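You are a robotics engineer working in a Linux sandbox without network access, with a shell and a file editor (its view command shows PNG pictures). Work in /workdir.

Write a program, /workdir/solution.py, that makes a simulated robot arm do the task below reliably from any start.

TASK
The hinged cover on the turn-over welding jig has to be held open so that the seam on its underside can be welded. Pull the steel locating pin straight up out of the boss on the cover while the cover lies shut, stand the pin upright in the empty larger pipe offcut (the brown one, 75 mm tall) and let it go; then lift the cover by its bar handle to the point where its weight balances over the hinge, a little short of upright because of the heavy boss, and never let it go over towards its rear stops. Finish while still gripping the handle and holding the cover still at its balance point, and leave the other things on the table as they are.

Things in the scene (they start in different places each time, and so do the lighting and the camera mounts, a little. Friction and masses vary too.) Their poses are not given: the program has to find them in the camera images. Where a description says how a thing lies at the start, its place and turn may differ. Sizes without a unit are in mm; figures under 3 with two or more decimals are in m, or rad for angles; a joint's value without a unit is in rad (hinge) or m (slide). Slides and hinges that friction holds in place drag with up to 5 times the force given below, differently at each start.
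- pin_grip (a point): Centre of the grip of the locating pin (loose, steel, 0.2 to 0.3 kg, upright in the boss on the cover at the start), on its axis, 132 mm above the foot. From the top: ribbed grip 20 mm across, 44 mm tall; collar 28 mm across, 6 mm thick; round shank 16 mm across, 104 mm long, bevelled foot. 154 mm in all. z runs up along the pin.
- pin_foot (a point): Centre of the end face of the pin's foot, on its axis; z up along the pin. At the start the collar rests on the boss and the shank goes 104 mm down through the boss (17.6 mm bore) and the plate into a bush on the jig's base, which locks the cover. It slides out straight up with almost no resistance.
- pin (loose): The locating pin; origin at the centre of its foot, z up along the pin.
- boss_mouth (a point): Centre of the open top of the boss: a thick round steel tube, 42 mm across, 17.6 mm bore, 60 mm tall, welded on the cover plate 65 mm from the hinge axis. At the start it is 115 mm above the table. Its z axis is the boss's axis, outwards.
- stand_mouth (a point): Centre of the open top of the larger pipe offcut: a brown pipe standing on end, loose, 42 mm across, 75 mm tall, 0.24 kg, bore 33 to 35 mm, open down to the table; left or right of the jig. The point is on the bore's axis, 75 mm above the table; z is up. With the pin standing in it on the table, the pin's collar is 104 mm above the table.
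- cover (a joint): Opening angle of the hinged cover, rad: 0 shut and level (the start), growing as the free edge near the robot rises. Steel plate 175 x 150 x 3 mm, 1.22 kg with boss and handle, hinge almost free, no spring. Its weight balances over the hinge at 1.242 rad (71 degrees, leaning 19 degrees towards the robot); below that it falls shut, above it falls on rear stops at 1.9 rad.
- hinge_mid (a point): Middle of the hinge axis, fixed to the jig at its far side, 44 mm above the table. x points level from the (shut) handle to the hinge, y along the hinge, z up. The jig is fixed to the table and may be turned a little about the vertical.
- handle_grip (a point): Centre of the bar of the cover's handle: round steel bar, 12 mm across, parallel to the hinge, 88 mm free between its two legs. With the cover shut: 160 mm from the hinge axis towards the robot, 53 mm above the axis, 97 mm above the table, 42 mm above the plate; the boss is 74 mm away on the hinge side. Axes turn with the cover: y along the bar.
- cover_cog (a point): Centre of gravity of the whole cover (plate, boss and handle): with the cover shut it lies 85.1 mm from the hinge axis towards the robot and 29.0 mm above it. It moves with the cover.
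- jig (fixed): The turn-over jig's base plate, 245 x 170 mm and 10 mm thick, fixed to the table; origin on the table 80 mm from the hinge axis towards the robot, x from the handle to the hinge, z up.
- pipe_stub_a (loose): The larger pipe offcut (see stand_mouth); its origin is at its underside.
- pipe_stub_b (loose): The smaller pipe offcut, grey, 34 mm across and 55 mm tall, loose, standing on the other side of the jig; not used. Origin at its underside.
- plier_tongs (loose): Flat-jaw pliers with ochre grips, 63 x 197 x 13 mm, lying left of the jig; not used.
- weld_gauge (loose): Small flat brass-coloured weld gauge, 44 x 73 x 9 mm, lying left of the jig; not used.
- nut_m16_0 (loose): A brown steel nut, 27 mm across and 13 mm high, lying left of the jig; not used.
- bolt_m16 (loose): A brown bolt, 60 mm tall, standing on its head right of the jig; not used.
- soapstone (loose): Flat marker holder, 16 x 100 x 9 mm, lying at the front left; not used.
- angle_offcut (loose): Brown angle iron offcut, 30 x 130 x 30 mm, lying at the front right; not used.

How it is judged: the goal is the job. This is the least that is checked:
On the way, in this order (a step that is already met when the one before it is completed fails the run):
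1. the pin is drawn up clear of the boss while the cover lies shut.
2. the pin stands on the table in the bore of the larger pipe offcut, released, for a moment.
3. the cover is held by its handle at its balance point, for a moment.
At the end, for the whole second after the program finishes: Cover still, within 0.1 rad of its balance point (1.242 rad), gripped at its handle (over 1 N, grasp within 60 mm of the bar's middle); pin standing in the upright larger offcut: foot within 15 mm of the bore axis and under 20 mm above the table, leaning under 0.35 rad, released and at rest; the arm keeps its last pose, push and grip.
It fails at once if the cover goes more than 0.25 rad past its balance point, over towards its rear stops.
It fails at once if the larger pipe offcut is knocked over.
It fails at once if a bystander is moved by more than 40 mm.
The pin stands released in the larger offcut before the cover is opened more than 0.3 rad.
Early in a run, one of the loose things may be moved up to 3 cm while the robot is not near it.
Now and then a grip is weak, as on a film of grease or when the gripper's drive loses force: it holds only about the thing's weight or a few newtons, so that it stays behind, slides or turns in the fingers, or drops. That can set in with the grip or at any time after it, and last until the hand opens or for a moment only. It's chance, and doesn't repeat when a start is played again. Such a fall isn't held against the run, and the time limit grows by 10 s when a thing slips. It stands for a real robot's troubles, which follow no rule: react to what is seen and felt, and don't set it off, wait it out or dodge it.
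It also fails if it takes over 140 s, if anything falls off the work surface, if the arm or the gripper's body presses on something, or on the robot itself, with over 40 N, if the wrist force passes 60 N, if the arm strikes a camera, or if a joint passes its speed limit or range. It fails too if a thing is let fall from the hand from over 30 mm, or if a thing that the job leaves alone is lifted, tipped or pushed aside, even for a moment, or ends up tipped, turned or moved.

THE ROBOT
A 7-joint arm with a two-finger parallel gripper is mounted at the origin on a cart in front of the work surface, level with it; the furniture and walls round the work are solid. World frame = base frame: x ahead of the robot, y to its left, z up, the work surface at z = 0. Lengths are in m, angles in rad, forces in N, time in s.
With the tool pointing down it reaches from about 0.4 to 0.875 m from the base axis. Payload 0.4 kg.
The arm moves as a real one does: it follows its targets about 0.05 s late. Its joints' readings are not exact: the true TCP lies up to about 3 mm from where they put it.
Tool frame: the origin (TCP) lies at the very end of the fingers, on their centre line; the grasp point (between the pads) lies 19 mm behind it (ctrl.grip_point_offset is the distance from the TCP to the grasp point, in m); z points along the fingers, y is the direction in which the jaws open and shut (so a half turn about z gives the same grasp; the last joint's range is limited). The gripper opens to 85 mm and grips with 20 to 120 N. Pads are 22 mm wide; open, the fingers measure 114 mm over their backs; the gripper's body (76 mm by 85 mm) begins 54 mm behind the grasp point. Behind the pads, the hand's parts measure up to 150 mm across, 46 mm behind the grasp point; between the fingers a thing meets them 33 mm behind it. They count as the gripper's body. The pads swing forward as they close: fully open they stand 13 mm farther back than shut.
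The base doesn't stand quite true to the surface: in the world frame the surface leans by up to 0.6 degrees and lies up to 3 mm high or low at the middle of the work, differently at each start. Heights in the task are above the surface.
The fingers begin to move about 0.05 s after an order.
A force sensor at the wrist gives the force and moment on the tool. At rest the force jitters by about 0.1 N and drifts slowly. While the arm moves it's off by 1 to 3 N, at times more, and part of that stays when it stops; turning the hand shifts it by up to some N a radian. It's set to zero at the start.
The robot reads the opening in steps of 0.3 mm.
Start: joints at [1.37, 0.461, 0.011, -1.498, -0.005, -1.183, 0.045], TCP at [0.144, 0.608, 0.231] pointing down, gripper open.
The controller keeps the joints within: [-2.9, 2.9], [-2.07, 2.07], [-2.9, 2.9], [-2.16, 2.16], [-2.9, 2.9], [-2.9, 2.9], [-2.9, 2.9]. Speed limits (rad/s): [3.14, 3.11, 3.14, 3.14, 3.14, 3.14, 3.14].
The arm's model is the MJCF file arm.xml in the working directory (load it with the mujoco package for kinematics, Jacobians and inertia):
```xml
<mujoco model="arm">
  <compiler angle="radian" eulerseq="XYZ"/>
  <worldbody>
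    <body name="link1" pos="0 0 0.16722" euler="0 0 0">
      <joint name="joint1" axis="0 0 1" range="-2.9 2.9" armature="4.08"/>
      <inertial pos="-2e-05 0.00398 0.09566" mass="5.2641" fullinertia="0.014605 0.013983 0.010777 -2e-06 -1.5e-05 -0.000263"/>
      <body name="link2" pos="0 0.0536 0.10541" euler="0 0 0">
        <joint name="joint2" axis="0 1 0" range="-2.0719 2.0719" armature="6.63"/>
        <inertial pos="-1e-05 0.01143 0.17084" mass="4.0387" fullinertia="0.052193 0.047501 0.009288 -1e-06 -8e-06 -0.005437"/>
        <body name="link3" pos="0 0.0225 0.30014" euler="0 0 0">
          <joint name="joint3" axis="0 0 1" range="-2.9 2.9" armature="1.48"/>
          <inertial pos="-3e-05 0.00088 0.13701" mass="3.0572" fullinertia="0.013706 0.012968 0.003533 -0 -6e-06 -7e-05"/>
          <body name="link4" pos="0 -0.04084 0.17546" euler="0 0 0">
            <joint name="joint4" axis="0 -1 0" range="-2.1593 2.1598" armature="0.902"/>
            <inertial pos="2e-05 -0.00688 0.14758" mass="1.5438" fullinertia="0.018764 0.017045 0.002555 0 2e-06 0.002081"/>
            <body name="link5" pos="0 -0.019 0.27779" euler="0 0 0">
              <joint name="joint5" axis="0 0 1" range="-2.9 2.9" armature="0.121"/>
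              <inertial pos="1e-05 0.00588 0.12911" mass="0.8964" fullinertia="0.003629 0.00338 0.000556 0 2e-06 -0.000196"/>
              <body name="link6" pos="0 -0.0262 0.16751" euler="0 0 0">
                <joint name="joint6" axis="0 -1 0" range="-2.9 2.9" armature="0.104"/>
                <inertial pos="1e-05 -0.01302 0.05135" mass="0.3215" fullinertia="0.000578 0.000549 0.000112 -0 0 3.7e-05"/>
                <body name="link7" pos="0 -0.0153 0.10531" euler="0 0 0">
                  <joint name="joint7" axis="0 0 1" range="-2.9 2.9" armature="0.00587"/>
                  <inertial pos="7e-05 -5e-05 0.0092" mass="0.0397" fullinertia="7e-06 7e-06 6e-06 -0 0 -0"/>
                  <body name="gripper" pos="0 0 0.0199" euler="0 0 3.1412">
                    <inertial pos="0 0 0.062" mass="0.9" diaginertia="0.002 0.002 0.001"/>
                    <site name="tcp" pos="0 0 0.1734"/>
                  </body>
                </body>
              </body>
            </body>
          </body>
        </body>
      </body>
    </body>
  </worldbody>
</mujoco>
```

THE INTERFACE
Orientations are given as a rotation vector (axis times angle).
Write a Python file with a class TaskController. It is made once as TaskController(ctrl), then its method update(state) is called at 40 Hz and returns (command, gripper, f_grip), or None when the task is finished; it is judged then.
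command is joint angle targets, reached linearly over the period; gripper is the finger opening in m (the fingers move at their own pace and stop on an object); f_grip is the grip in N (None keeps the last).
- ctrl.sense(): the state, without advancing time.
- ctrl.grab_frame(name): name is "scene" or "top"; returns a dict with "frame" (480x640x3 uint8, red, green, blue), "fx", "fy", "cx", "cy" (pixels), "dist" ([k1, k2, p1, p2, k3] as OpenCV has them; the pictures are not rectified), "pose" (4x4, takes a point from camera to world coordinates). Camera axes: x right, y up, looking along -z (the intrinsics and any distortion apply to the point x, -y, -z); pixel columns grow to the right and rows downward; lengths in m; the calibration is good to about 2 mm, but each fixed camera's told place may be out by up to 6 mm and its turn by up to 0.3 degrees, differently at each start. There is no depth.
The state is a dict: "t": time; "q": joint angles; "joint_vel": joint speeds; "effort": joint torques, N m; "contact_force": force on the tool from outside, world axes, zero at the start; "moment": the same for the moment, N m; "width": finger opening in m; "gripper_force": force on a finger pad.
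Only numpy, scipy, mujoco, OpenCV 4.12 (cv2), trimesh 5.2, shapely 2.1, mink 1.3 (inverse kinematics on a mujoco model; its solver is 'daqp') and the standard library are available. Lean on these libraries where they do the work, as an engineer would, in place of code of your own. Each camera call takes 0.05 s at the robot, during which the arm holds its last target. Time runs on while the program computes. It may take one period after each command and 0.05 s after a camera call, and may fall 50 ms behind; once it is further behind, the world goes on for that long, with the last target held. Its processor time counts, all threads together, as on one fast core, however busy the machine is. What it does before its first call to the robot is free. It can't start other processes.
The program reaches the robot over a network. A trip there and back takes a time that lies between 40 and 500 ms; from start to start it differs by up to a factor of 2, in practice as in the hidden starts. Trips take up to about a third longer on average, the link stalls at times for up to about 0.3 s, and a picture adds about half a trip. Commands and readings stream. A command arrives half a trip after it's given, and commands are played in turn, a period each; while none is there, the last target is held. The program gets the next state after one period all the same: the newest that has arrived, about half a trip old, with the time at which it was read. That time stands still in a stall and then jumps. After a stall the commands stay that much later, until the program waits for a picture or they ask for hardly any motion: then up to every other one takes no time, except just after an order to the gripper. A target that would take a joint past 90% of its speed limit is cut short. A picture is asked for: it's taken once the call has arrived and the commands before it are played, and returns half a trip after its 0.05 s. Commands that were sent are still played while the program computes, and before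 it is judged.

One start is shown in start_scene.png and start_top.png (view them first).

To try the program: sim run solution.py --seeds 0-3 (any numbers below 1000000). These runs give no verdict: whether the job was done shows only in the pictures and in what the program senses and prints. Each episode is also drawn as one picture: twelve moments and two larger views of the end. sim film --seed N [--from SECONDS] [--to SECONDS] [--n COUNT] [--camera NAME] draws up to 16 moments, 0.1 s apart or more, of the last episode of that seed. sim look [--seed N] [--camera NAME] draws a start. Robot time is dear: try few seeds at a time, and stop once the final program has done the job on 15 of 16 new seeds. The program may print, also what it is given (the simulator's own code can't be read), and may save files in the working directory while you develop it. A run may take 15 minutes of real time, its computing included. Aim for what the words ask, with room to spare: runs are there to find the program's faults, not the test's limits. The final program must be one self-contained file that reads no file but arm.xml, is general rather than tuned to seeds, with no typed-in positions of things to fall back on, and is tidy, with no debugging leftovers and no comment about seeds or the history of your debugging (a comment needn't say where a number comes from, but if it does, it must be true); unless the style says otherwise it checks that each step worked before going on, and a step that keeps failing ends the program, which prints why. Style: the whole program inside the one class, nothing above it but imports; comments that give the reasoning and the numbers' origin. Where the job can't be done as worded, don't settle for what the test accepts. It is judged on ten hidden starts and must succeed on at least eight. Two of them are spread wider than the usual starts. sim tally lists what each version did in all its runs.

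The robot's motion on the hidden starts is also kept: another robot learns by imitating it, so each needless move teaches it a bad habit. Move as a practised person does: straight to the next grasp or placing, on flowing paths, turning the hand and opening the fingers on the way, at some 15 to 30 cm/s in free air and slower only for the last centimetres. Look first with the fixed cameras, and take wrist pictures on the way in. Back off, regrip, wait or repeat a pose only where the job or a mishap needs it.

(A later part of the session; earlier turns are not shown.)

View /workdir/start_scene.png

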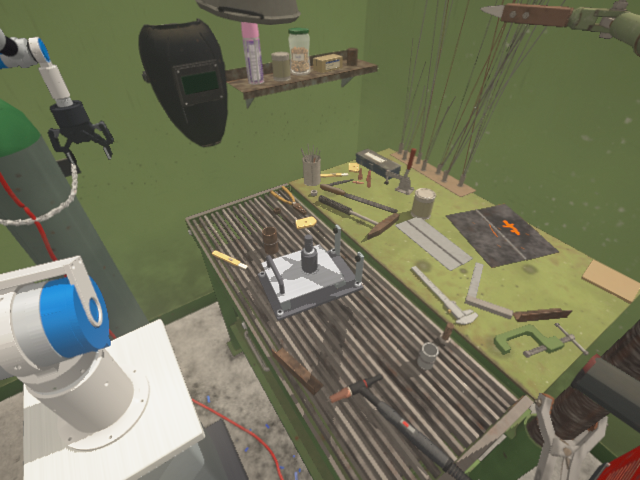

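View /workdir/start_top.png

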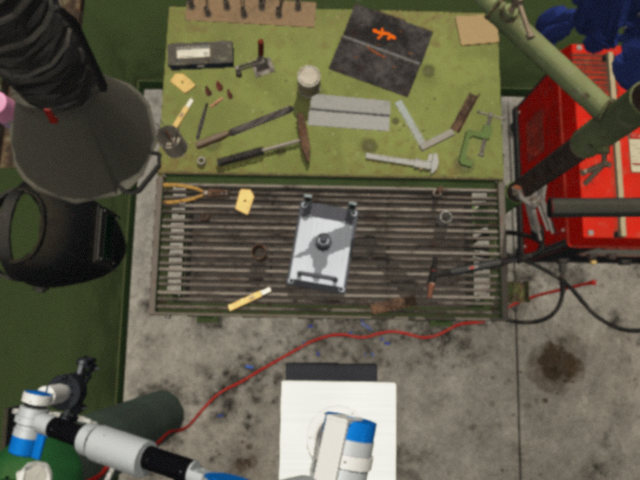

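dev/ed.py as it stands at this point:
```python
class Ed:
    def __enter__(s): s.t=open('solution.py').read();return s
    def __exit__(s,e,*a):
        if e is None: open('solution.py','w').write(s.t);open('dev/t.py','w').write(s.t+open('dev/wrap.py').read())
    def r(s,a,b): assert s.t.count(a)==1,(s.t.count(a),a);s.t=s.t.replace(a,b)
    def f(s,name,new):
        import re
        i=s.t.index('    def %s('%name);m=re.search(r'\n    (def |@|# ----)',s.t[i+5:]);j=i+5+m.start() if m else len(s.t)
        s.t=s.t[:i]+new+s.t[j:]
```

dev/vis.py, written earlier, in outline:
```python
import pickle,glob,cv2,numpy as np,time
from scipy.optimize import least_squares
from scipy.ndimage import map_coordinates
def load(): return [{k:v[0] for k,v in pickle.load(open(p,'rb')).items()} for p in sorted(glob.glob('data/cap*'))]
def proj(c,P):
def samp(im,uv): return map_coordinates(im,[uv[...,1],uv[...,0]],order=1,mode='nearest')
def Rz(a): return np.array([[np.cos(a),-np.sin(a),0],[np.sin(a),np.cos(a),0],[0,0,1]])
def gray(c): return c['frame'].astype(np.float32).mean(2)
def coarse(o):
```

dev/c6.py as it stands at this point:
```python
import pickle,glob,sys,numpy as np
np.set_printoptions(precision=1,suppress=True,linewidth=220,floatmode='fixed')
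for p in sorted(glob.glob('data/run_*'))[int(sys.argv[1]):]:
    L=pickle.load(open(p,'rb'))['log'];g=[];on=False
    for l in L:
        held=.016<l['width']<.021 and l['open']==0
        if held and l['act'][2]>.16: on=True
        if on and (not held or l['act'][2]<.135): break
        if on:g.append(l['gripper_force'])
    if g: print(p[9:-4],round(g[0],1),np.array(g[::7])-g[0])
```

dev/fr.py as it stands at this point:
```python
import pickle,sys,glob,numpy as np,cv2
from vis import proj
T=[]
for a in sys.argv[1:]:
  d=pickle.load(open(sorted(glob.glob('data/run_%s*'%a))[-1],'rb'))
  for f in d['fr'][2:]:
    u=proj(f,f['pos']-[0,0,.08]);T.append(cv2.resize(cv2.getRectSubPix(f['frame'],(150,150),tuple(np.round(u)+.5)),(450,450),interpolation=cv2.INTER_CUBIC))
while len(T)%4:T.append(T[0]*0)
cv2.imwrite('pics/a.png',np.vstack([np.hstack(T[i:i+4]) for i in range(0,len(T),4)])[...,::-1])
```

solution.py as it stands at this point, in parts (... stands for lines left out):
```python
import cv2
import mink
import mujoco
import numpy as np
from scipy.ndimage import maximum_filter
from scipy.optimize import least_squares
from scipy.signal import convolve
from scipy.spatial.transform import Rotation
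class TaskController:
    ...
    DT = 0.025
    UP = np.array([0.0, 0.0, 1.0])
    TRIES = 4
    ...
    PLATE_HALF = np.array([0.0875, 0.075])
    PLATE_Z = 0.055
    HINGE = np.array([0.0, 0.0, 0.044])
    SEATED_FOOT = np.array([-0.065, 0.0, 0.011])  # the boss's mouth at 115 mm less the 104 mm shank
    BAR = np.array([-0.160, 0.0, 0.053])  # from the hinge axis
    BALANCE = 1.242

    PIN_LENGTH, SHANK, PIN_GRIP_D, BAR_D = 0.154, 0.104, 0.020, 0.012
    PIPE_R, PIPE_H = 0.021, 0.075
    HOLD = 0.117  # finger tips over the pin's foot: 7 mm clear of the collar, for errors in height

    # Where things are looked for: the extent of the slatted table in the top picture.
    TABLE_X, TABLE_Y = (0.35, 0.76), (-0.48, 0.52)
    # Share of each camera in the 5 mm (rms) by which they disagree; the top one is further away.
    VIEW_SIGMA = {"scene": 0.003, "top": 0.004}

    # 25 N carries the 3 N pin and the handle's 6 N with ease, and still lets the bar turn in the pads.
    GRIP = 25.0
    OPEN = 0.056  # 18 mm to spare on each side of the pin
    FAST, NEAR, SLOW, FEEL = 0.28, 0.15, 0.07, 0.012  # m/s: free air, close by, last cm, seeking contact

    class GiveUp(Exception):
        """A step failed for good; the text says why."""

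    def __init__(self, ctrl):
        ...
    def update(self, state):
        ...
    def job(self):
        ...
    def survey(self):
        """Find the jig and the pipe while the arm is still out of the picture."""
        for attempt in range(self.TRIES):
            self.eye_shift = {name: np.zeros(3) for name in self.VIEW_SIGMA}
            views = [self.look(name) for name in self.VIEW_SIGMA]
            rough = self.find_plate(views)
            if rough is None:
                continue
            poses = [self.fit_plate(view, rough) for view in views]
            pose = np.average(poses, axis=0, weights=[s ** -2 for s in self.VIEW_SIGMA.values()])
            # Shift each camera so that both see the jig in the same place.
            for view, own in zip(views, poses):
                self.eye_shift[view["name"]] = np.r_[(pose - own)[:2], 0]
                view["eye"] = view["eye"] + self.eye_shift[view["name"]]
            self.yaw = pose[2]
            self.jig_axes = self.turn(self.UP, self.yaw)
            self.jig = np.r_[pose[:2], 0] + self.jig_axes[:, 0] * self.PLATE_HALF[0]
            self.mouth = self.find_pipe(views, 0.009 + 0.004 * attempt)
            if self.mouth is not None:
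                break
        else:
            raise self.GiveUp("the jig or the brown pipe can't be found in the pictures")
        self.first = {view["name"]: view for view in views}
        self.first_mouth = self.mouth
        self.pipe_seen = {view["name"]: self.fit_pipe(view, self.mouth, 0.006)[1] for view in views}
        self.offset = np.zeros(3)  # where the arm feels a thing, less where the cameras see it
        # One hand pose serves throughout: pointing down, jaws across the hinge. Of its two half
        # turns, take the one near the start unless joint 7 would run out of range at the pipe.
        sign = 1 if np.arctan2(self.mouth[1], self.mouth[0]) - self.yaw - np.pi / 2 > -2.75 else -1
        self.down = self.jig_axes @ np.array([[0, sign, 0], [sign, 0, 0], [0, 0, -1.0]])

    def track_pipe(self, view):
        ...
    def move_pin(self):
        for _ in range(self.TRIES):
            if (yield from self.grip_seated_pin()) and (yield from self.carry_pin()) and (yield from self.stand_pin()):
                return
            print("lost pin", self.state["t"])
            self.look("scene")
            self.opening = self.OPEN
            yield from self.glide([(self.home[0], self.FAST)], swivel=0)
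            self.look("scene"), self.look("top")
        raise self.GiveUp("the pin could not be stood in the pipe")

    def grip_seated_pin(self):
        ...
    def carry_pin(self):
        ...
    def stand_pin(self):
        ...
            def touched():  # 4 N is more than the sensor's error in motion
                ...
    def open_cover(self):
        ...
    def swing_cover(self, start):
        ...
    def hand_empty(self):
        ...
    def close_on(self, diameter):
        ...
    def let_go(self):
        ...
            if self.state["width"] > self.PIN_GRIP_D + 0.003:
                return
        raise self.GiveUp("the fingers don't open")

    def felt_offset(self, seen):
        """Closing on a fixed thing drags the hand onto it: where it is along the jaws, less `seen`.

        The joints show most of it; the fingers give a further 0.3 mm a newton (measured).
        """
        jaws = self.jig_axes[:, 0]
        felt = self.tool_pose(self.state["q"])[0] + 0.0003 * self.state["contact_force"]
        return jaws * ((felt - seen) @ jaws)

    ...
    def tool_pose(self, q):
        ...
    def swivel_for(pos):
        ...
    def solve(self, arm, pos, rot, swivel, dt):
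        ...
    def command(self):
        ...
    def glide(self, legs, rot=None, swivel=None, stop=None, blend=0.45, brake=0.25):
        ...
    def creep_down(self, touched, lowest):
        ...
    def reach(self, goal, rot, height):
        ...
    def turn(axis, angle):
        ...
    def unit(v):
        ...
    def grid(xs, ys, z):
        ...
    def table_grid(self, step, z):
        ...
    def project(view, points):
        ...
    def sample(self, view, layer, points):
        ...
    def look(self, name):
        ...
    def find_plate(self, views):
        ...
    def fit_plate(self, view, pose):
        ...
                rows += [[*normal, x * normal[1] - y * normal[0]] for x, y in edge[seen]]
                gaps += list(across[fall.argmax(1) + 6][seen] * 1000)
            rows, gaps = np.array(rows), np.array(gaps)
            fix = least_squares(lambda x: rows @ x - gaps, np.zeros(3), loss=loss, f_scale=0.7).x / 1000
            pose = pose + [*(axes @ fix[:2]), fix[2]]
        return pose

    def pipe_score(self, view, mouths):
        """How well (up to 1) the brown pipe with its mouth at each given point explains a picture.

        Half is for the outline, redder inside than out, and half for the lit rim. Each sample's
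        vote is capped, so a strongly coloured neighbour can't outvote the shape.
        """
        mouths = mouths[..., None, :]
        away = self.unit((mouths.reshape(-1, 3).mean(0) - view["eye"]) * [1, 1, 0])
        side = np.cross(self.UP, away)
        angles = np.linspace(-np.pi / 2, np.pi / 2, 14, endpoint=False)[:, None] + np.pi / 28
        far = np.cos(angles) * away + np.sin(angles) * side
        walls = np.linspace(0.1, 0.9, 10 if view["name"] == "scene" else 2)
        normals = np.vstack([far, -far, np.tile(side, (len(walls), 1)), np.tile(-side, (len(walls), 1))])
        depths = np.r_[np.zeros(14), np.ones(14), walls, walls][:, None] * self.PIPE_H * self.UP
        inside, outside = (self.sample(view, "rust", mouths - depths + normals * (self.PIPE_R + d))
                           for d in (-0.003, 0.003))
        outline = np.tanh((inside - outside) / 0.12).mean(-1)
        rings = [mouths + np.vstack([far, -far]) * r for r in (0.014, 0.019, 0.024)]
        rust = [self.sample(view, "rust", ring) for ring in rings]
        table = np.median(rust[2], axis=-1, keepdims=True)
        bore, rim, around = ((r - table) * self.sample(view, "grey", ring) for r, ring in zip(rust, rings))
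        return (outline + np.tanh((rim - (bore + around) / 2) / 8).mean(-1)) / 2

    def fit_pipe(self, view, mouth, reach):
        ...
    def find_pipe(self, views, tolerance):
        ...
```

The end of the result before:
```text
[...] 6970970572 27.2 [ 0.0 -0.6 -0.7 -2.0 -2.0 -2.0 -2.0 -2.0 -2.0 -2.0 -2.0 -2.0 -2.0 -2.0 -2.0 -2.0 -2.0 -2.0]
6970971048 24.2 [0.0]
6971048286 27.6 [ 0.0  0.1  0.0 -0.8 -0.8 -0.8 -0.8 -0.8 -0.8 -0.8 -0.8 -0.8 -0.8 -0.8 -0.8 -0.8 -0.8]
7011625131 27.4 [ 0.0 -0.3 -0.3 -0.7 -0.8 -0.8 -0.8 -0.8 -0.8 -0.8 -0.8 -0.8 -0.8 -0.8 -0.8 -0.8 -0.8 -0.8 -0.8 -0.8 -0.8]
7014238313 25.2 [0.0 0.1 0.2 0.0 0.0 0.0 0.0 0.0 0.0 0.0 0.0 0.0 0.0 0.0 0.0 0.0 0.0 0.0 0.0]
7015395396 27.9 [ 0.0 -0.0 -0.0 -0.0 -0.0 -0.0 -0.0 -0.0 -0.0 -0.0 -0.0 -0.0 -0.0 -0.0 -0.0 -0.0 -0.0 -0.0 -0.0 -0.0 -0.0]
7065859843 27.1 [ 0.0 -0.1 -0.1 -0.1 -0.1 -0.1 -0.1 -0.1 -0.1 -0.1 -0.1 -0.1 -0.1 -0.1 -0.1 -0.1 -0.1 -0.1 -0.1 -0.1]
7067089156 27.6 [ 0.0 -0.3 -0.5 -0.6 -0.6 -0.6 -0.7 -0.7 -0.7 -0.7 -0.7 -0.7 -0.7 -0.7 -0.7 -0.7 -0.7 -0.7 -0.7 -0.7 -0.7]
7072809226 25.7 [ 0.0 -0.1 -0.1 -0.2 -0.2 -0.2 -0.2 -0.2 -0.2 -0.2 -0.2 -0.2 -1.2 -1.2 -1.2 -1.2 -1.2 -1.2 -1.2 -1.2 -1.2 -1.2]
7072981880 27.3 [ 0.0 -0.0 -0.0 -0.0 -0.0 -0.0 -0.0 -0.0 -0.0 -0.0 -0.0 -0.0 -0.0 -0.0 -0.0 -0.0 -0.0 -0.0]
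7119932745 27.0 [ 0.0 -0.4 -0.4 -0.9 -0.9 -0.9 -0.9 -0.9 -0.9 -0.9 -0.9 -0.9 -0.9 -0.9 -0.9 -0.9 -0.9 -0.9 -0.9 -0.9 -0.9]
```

```bash
cd /workdir; cat > dev/e1.py <<'E'
from ed import Ed
with Ed() as e:
    e.r('''    # Share of each camera in the 5 mm (rms) by which they disagree; the top one is further away.
    VIEW_SIGMA = {"scene": 0.003, "top": 0.004}
''','''    CAMERAS = ("scene", "top")
    # The white top of the robot's own cart serves as a calibration mark (size measured in pictures).
    CART_FRONT, CART_SIDE = 0.150, 0.1595
''')
    e.r('''            pose = np.average(poses, axis=0, weights=[s ** -2 for s in self.VIEW_SIGMA.values()])
''','''            pose = np.r_[poses[1][:2] + self.top_error(views[1], poses[0][1] - poses[1][1]),
                         (poses[0][2] + poses[1][2]) / 2]
''')
    e.t=e.t.replace('self.VIEW_SIGMA','self.CAMERAS')
    e.r('''    def pipe_score(''','''    def top_error(self, view, scene_says):
        """The (x, y) shift that puts the cart where it belongs in the top picture.

        The arm's shadow can spoil one side edge, so y is a vote of both sides and the scene camera.
        """
        across = np.arange(-0.02, 0.02, 0.00025)

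        def excess(start, end, normal):
            grey = self.sample(view, "grey", np.linspace(start, end, 20)[:, None] + across[:, None] * normal)
            return np.median(across[(grey[:, :-16] - grey[:, 16:]).argmax(1) + 8])

        front = excess([self.CART_FRONT, -0.11, 0], [self.CART_FRONT, 0.11, 0], [1, 0, 0])
        left, right = (excess([0.05, s * self.CART_SIDE, 0], [0.13, s * self.CART_SIDE, 0], [0, s, 0]) for s in (1, -1))
        return np.array([-front, np.median([-left, right, scene_says])])

    def pipe_score(''')
    e.r("a further 0.3 mm a newton","a further 0.1 mm a newton");e.r("0.0003 * self.state","0.0001 * self.state")
    e.r("# 25 N carries","# 20 N carries");e.r("GRIP = 25.0","GRIP = 20.0")
E
python dev/e1.py; cat > dev/drop.py <<'E'

class TaskController(TaskController):
    _n=0
    def command(s):
        q,o,g=super().command()
        if hasattr(s,'foot') and s._n<14:
            f=np.linalg.norm((s.pos-s.jig-s.jig_axes@s.SEATED_FOOT)[:2])/np.linalg.norm((s.mouth-s.jig-s.jig_axes@s.SEATED_FOOT)[:2])
            if s._n or f>.05+.85*(s._id%97)/97:
                if not s._n: print('DROP at',round(f,2))
                s._n+=1;o=.021
        return q,o,g
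E
sed 's/self.look("scene"), self.look("top")/self.look("scene"), self.look("top"); break/' dev/t.py | cat - dev/drop.py > dev/td.py; sim run dev/td.py --seeds 28-33 | grep -e seed -e ' id' -e DROP -e felt -e lost -e peaks
cat > dev/c7.py <<'E'
from vis import *
L=[]
for p in sorted(glob.glob('data/run_*'))[-6:]:
    F=pickle.load(open(p,'rb'))['fr']
    L.append(cv2.resize(np.vstack([F[-2]['frame'][150:450,170:550],F[-1]['frame'][140:340,140:520]]),None,fx=1.7,fy=1.7,interpolation=2))
cv2.imwrite('pics/a.png',np.vstack([np.hstack(L[:3]),np.hstack(L[3:])])[...,::-1])
E
python dev/c7.py
```

View /workdir/pics/a.png

```text
seed 28: ran (13.52 s, 0.06 s of it while the program computed)
  peaks (forces smoothed over 0.04 s; joint_speed as a share of its limit): {'wrist_N': 9.05, 'joint_speed': 0.18}
    id 7530091201
    6.3 felt [ 0.3 -0.1  0. ] F [ 0.3 -0.6  3.8] w 19.3 g 23
    DROP at 0.23
seed 29: ran (16.47 s, 0.06 s of it while the program computed)
  peaks (forces smoothed over 0.04 s; joint_speed as a share of its limit): {'wrist_N': 9.89, 'joint_speed': 0.2}
    id 7530089429
    6.0 felt [ 0.5 -0.1  0. ] F [ 0.7 -0.   3.8] w 19.3 g 23
    DROP at 0.85
    lost pin 10.5917
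seed 30: ran (18.42 s, 0.05 s of it while the program computed)
  peaks (forces smoothed over 0.04 s; joint_speed as a share of its limit): {'wrist_N': 8.52, 'joint_speed': 0.24}
    id 7530092965
    6.2 felt [3.2 0.1 0. ] F [5.8 0.6 4.1] w 19.3 g 23
    DROP at 0.39
    lost pin 9.875
seed 31: ran (16.47 s, 0.06 s of it while the program computed)
  peaks (forces smoothed over 0.04 s; joint_speed as a share of its limit): {'wrist_N': 11.98, 'joint_speed': 0.21}
    id 7530089415
    6.1 felt [-1.5  0.  -0. ] F [-4.5  2.1 11. ] w 19.3 g 23
    DROP at 0.72
    lost pin 10.5667
seed 32: ran (18.21 s, 0.05 s of it while the program computed)
  peaks (forces smoothed over 0.04 s; joint_speed as a share of its limit): {'wrist_N': 7.32, 'joint_speed': 0.22}
    id 7575498848
    6.4 felt [ 0.2 -0.   0. ] F [-0.2  0.1  3.6] w 19.3 g 23
    DROP at 0.28
    lost pin 9.925
seed 33: ran (15.03 s)
  peaks (forces smoothed over 0.04 s; joint_speed as a share of its limit): {'wrist_N': 7.88, 'joint_speed': 0.2}
    id 7580533699
    5.8 felt [ 0.1 -0.   0. ] F [-0.4 -0.1  4. ] w 19.3 g 23
    DROP at 0.88
    lost pin 9.1833
seed 28 drawn, picture: /workdir/pics/film_39_28.png
seed 29 drawn, picture: /workdir/pics/film_39_29.png
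seed 30 drawn, picture: /workdir/pics/film_39_30.png
seed 31 drawn, picture: /workdir/pics/film_39_31.png
seed 32 drawn, picture: /workdir/pics/film_39_32.png
seed 33 drawn, picture: /workdir/pics/film_39_33.png
```

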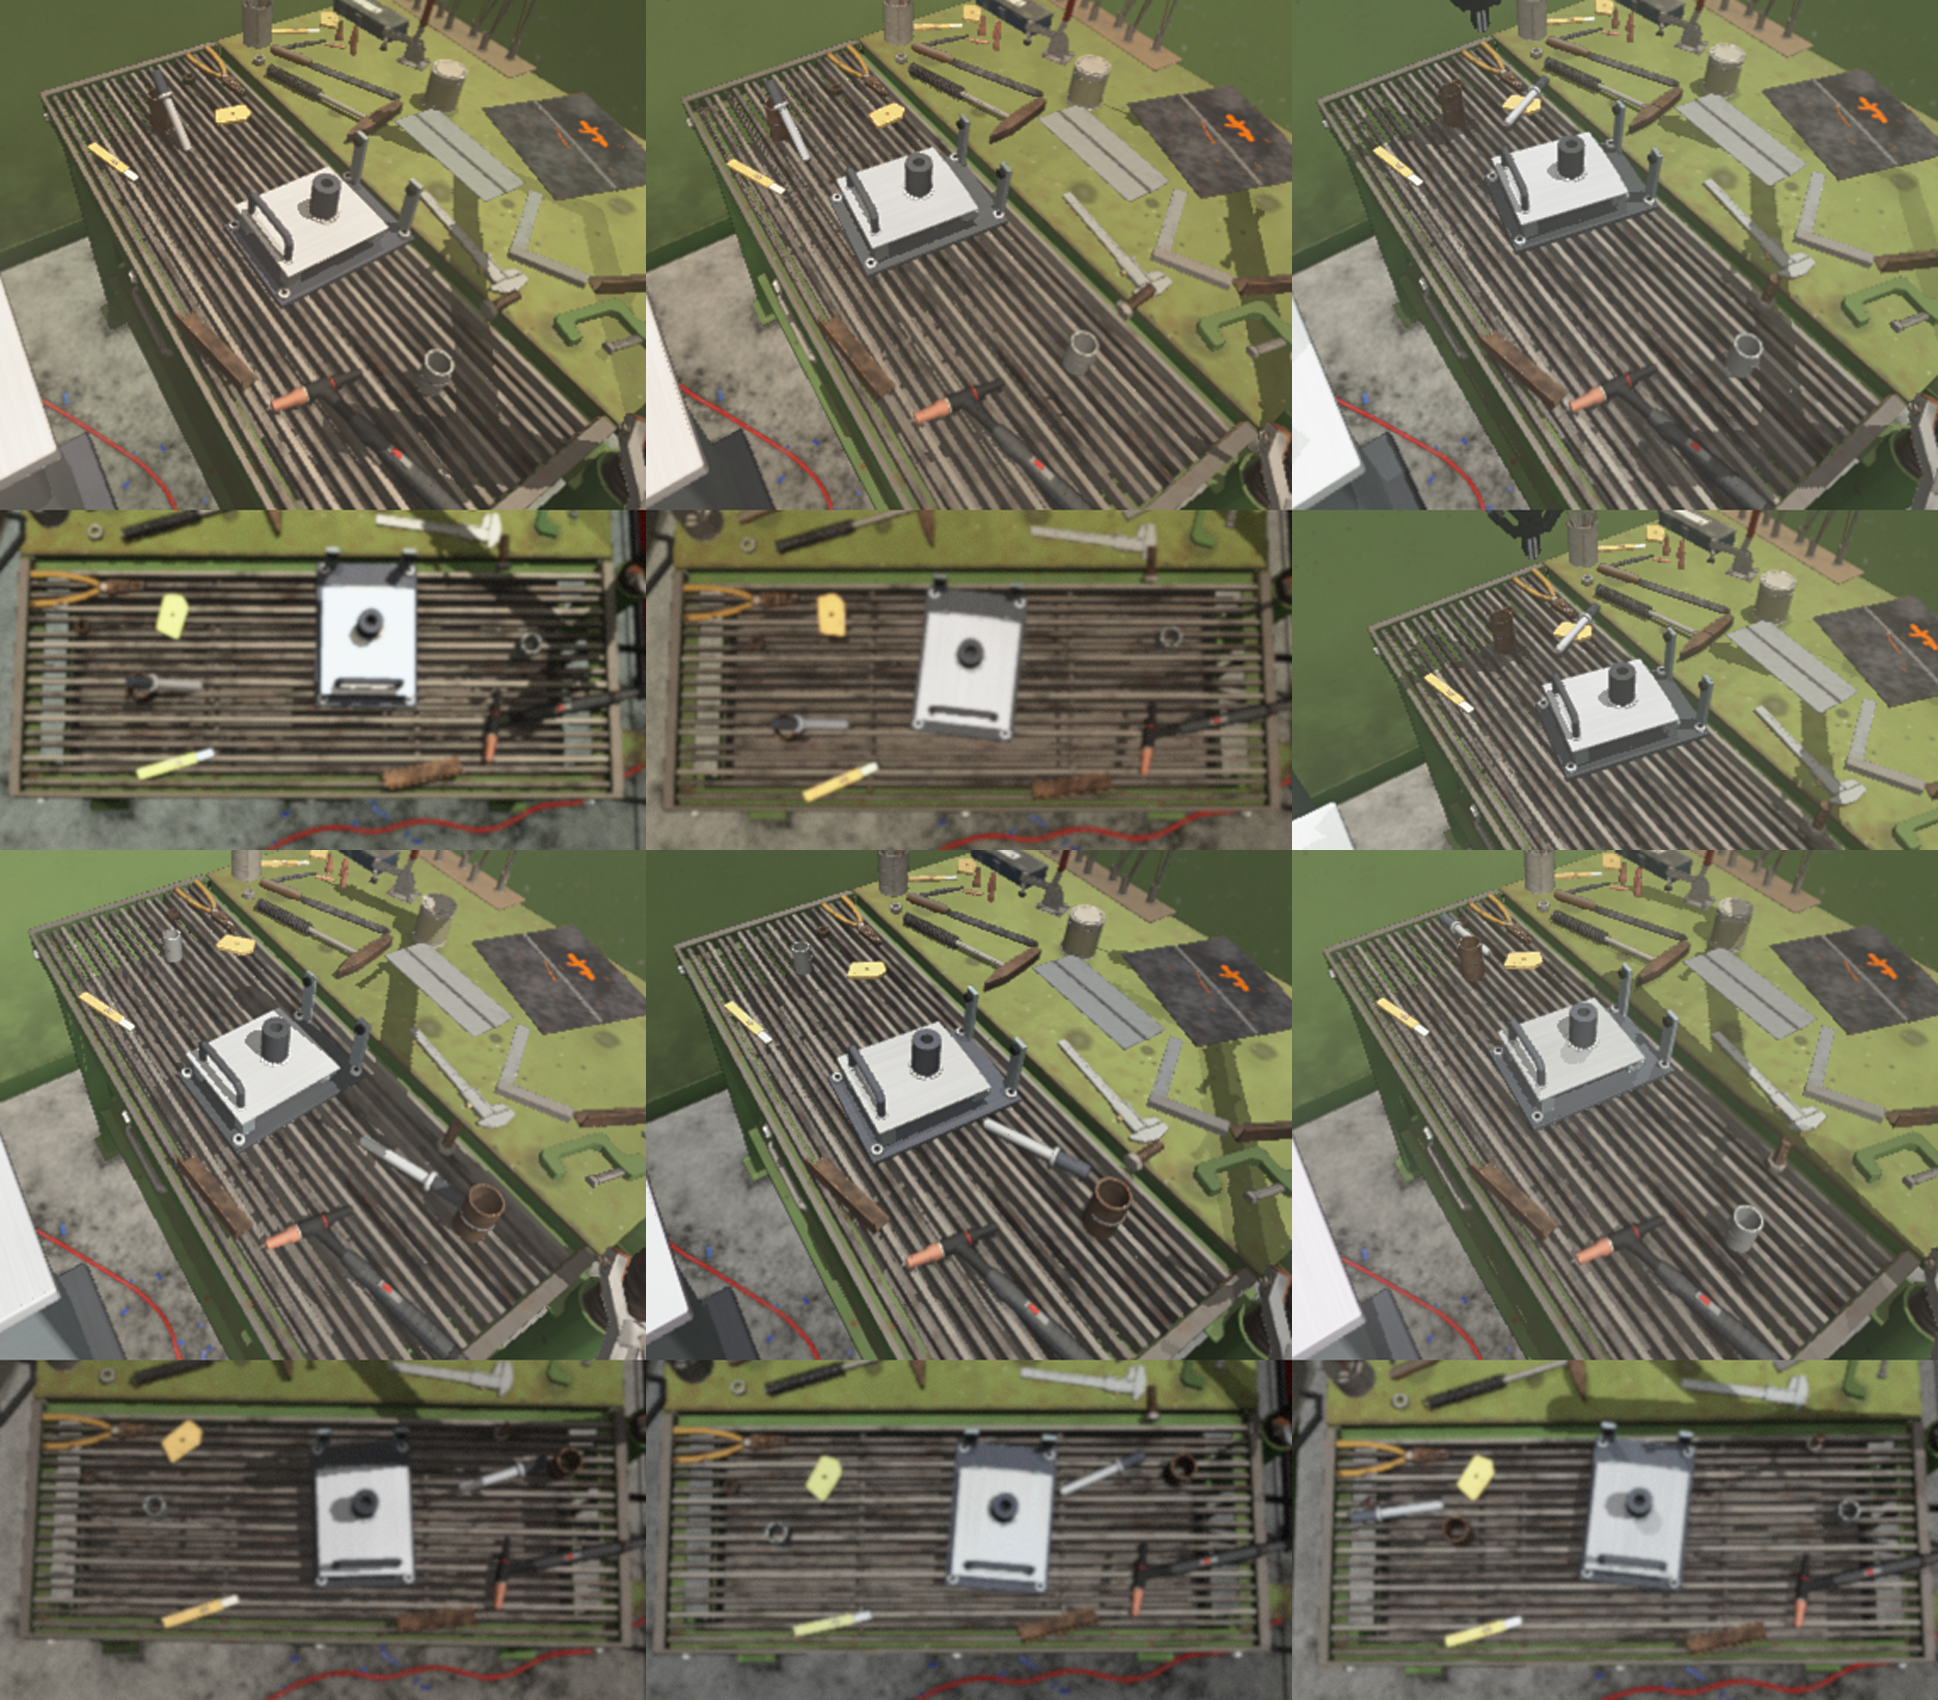

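```bash
cd /workdir; cat > dev/e1.py <<'E'
from ed import Ed
with Ed() as e:
    e.r("import least_squares","import differential_evolution, least_squares")
    e.r('''        view["rust"] = np.log(rgb + 8) @ np.float32([1, -0.5, -0.5])
''','''        logs = np.log(rgb + 8)
        view["rust"], view["warm"] = logs @ np.float32([1, -0.5, -0.5]), logs @ np.float32([0.5, 0.5, -1])
''')
    e.t+='''
    def look_for_steel(self):
        """Both pictures, with a layer (0 to 1) for bare steel that wasn't there in the first ones."""
        views = [self.look(name) for name in self.CAMERAS]
        for view in views:
            first = self.first[view["name"]]
            warm, warm_before = (cv2.GaussianBlur(v["warm"], (0, 0), 0.7) for v in (view, first))
            table = np.median(self.sample(first, "warm", self.table_grid(0.01, 0.0)))
            change = np.maximum((warm_before - warm) / 0.05, np.abs(view["grey"] - first["grey"]) / 10)
            view["steel"] = np.clip(change - 0.7, 0, 1) * np.clip((table - warm) / 0.05 - 0.7, 0, 1)
        return views

    def pin_score(self, views, feet, axes, whole):
        """How well (about 1 at best) pins with these feet and axes, or just their shanks, fit the steel."""
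        feet, axes = feet[:, None], axes[:, None]
        length = self.PIN_LENGTH if whole else self.SHANK - 0.01
        body = np.linspace(0.003, length - 0.003, 30)
        score = 0
        for view in views:
            side = np.cross(axes, self.unit(feet - view["eye"]))
            # Seen aslant, a round end reaches beyond the end of the axis.
            sine = np.clip(np.linalg.norm(side, axis=-1), 0.4, 1)
            cap = 0.007 * np.sqrt(1 - sine ** 2) / sine

            def mean(layer, along, across=0.0):
                return self.sample(view, layer, feet + along[..., None] * axes + across * self.unit(side)).mean(1)

            score += sum(mean("steel", body, s * 0.004) - 0.5 * mean("steel", body, s * 0.013) for s in (1, -1)) / 3
            near = np.array([0.001, 0.003, 0.006]) / sine
            score += 0.15 * (mean("steel", -cap + near) - mean("steel", -cap - near))
            if whole:  # the grip is the darker end
                score += 0.15 * (mean("steel", length + cap - near) - mean("steel", length + cap + near))
                score += 0.15 * np.tanh((mean("grey", body[14:20]) - mean("grey", body[23:])) / 50)
        return score / len(views)

    @staticmethod
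    def best_fit(score, bounds):
        """(score, parameters) at the maximum of a score that takes one row per parameter."""
        fit = differential_evolution(lambda x: -score(x), bounds, strategy="rand1bin", popsize=30, maxiter=150,
                                     recombination=0.9, tol=0.002, seed=0, polish=False, vectorized=True,
                                     updating="deferred")
        return -fit.fun, fit.x

    def find_fallen_pin(self, views):
        """(foot, axis) of the pin, or None if no new steel shows, as when it is still in the boss."""
        def axes(x):
            return np.stack([np.cos(x[3]) * np.cos(x[4]), np.sin(x[3]) * np.cos(x[4]), np.sin(x[4])], -1)

        # Start from the place where the two views agree on the most steel.
        points = np.array([self.table_grid(0.005, z) for z in np.arange(0.01, 0.15, 0.01)])
        steel = np.prod([self.sample(view, "steel", points) for view in views], axis=0)
        x, y, _ = points[0].reshape(-1, 3)[cv2.GaussianBlur(steel.max(0), (0, 0), 6).argmax()]
        score, fit = self.best_fit(
            lambda p: self.pin_score(views, p[:3].T - axes(p) * self.PIN_LENGTH / 2, axes(p), whole=True),
            [(x - 0.07, x + 0.07), (y - 0.07, y + 0.07), (0.004, 0.13), (-np.pi, np.pi), (-0.8, np.pi / 2)])
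        self.sc = score
        return (fit[:3] - axes(fit) * self.PIN_LENGTH / 2, axes(fit)) if score > 0.4 else None

    def refit_held_pin(self, views):
        """Update where the foot is in the hand: flat pads only let the pin slide, and turn about the jaws."""
        pivot = self.pos - self.offset + self.rot @ (self.foot + self.GRIP_AT * self.axis)

        def pose(x):  # slide, turn, and a sideways shift that takes up the cameras' error
            axes = Rotation.from_rotvec(x[1][..., None] * self.rot[:, 1]).apply(self.rot @ self.axis)
            return pivot - (self.GRIP_AT + x[0][..., None]) * axes + x[2][..., None] * self.rot[:, 1], axes

        score, fit = self.best_fit(lambda x: self.pin_score(views, *pose(x), whole=False),
                                   [(-0.012, 0.035), (-0.5, 0.5), (-0.005, 0.005)])
        self.sc = score, fit
        if score > 0.35:
            foot, axis = pose(fit * [1, abs(fit[1]) > 0.06, 0])  # a smaller turn is within the fit's noise
            self.foot, self.axis = (foot + self.offset - self.pos) @ self.rot, axis @ self.rot
'''
    e.r("    HOLD = 0.117","    GRIP_AT = 0.132  # the middle of the pin's grip, over its foot\n    HOLD = 0.117")
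E
python dev/e1.py; cat > dev/c8.py <<'E'
import sys,glob,pickle,cv2,time;sys.path[:0]=['dev','.']
import numpy as np
from solution import TaskController as T
np.set_printoptions(precision=3,suppress=True,linewidth=200)
class C:
    def grab_frame(s,n): return s.f[n]
L=[]
def tile(t,v,foot,ax):
    c=np.round(t.project(v,foot+.07*ax)).astype(int)-45
    a=v['frame'][c[1]:c[1]+90,c[0]:c[0]+90];b=np.dstack([(v['steel'][c[1]:c[1]+90,c[0]:c[0]+90]*255).astype(np.uint8)]*3)
    for im in(a,b):
        im=cv2.resize(im,(225,225),interpolation=2)
        for s in(0,.107,.154):cv2.circle(im,tuple(((t.project(v,foot+s*ax)-c+.5)*2.5).astype(int).tolist()),2,(255,0,0),-1)
        L.append(im)
for p in sorted(glob.glob('data/run_*'))[1:]:
    d=pickle.load(open(p,'rb'));F=d['fr'];c=C();t=T(c);c.f={f['name']:f for f in F[:2]};t.survey()
    for i,f in enumerate(F[2:],2):
        if f['name']=='top' and f['pos'][1]>.55:
            c.f={g['name']:g for g in F[i-1:i+1]};V=t.look_for_steel();a=time.time();r=t.find_fallen_pin(V);print(p,'fallen',t.sc,r,time.time()-a)
            if r:
                for v in V:tile(t,v,*r)
        elif f['name']=='scene' and .21<f['pos'][2]<.23:
            t.eye_shift=d['eye_shift'];c.f['scene']=f;V=t.look_for_steel()[:1];t.pos,t.rot,t.offset=f['pos'],f['rot'],f['offset']*.7;t.foot=np.array([0,0,.117]);t.axis=np.array([0,0,-1.])
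            a=time.time();t.refit_held_pin(V);print(p,'held',t.sc,round(time.time()-a,2))
            if t.sc[0]>.3:tile(t,V[0],t.pos-t.offset+t.rot@t.foot,t.rot@t.axis)
while len(L)%8:L.append(L[0]*0)
cv2.imwrite('pics/a.png',np.vstack([np.hstack(L[i:i+8]) for i in range(0,len(L),8)])[...,::-1])
E
python dev/c8.py
```

View /workdir/pics/a.png

```text
data/run_6729934259.pkl held (np.float64(0.8139243125915527), array([-0.007, -0.024,  0.001])) 0.05
data/run_6729970734.pkl held (np.float64(0.8110474944114685), array([-0.006, -0.009,  0.001])) 0.05
data/run_6730005568.pkl held (np.float64(0.49885720014572144), array([-0.012, -0.042, -0.001])) 0.06
data/run_6730023760.pkl held (np.float64(0.7318055629730225), array([-0.002,  0.058, -0.   ])) 0.06
data/run_6970970322.pkl held (np.float64(0.695284366607666), array([-0.012, -0.051,  0.001])) 0.05
data/run_6970970572.pkl held (np.float64(0.7706690430641174), array([-0.002, -0.043, -0.   ])) 0.05
data/run_6970971048.pkl fallen 0.1993868052959442 None 0.7315018177032471
data/run_6970971048.pkl held (np.float64(0.7823947668075562), array([-0.005, -0.039, -0.001])) 0.05
data/run_6971048286.pkl held (np.float64(0.5652704238891602), array([0.01 , 0.088, 0.   ])) 0.05
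data/run_7011625131.pkl held (np.float64(0.8155113458633423), array([-0.011, -0.023, -0.004])) 0.05
data/run_7014238313.pkl held (np.float64(0.8047010898590088), array([ 0.003, -0.031,  0.005])) 0.05
data/run_7015395396.pkl held (np.float64(0.7109589576721191), array([-0.003, -0.018,  0.004])) 0.05
data/run_7065859843.pkl held (np.float64(0.7170381546020508), array([0.003, 0.098, 0.001])) 0.05
data/run_7067089156.pkl held (np.float64(0.7984276413917542), array([0.001, 0.018, 0.005])) 0.06
data/run_7072809226.pkl held (np.float64(0.6914004683494568), array([0.005, 0.069, 0.003])) 0.05
data/run_7072981880.pkl held (np.float64(0.8138140439987183), array([-0.011, -0.021, -0.005])) 0.05
data/run_7119932745.pkl held (np.float64(0.7217793464660645), array([-0.   ,  0.058,  0.002])) 0.05
data/run_7530089415.pkl held (np.float64(0.4132891893386841), array([ 0.035,  0.089, -0.005])) 0.07
data/run_7530089415.pkl held (np.float64(0.4228214919567108), array([ 0.035,  0.089, -0.005])) 0.07
data/run_7530089415.pkl held (np.float64(0.421176552772522), array([ 0.035,  0.095, -0.005])) 0.08
data/run_7530089415.pkl fallen 0.9600644111633301 (array([0.511, 0.226, 0.007]), array([-0.069,  0.649,  0.758])) 0.5863943099975586
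data/run_7530089429.pkl held (np.float64(0.46257299184799194), array([ 0.035, -0.11 , -0.003])) 0.07
data/run_7530089429.pkl held (np.float64(0.4659562110900879), array([ 0.035, -0.071, -0.005])) 0.07
data/run_7530089429.pkl held (np.float64(0.4667254090309143), array([ 0.035, -0.047, -0.005])) 0.08
data/run_7530089429.pkl fallen 1.037832498550415 (array([0.467, 0.238, 0.002]), array([-0.07 ,  0.672,  0.738])) 0.5496475696563721
data/run_7530091201.pkl held (np.float64(0.0), array([ 0.002,  0.382, -0.002])) 0.0
data/run_7530091201.pkl held (np.float64(0.0), array([ 0.002,  0.382, -0.002])) 0.0
data/run_7530091201.pkl held (np.float64(0.0), array([ 0.002,  0.382, -0.002])) 0.0
data/run_7530091201.pkl held (np.float64(0.0), array([ 0.002,  0.382, -0.002])) 0.0
data/run_7530092965.pkl held (np.float64(0.0), array([ 0.002,  0.382, -0.002])) 0.0
data/run_7530092965.pkl held (np.float64(0.0), array([ 0.002,  0.382, -0.002])) 0.0
data/run_7530092965.pkl fallen 0.9802924394607544 (array([ 0.586, -0.19 ,  0.004]), array([ 0.303, -0.948,  0.094])) 0.678675651550293
data/run_7575498848.pkl held (np.float64(0.17436566948890686), array([ 0.035,  0.07 , -0.005])) 0.17
data/run_7575498848.pkl held (np.float64(0.21884073317050934), array([ 0.035,  0.071, -0.005])) 0.11
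data/run_7575498848.pkl fallen 0.9960694313049316 (array([ 0.593, -0.135,  0.004]), array([ 0.374, -0.919,  0.125])) 0.6394331455230713
data/run_7580533699.pkl held (np.float64(0.22047743201255798), array([0.035, 0.27 , 0.004])) 0.1
data/run_7580533699.pkl held (np.float64(0.1647481769323349), array([ 0.034,  0.198, -0.002])) 0.09
data/run_7580533699.pkl fallen 0.8434373736381531 (array([0.595, 0.333, 0.013]), array([-0.127,  0.992,  0.021])) 0.6019983291625977
```

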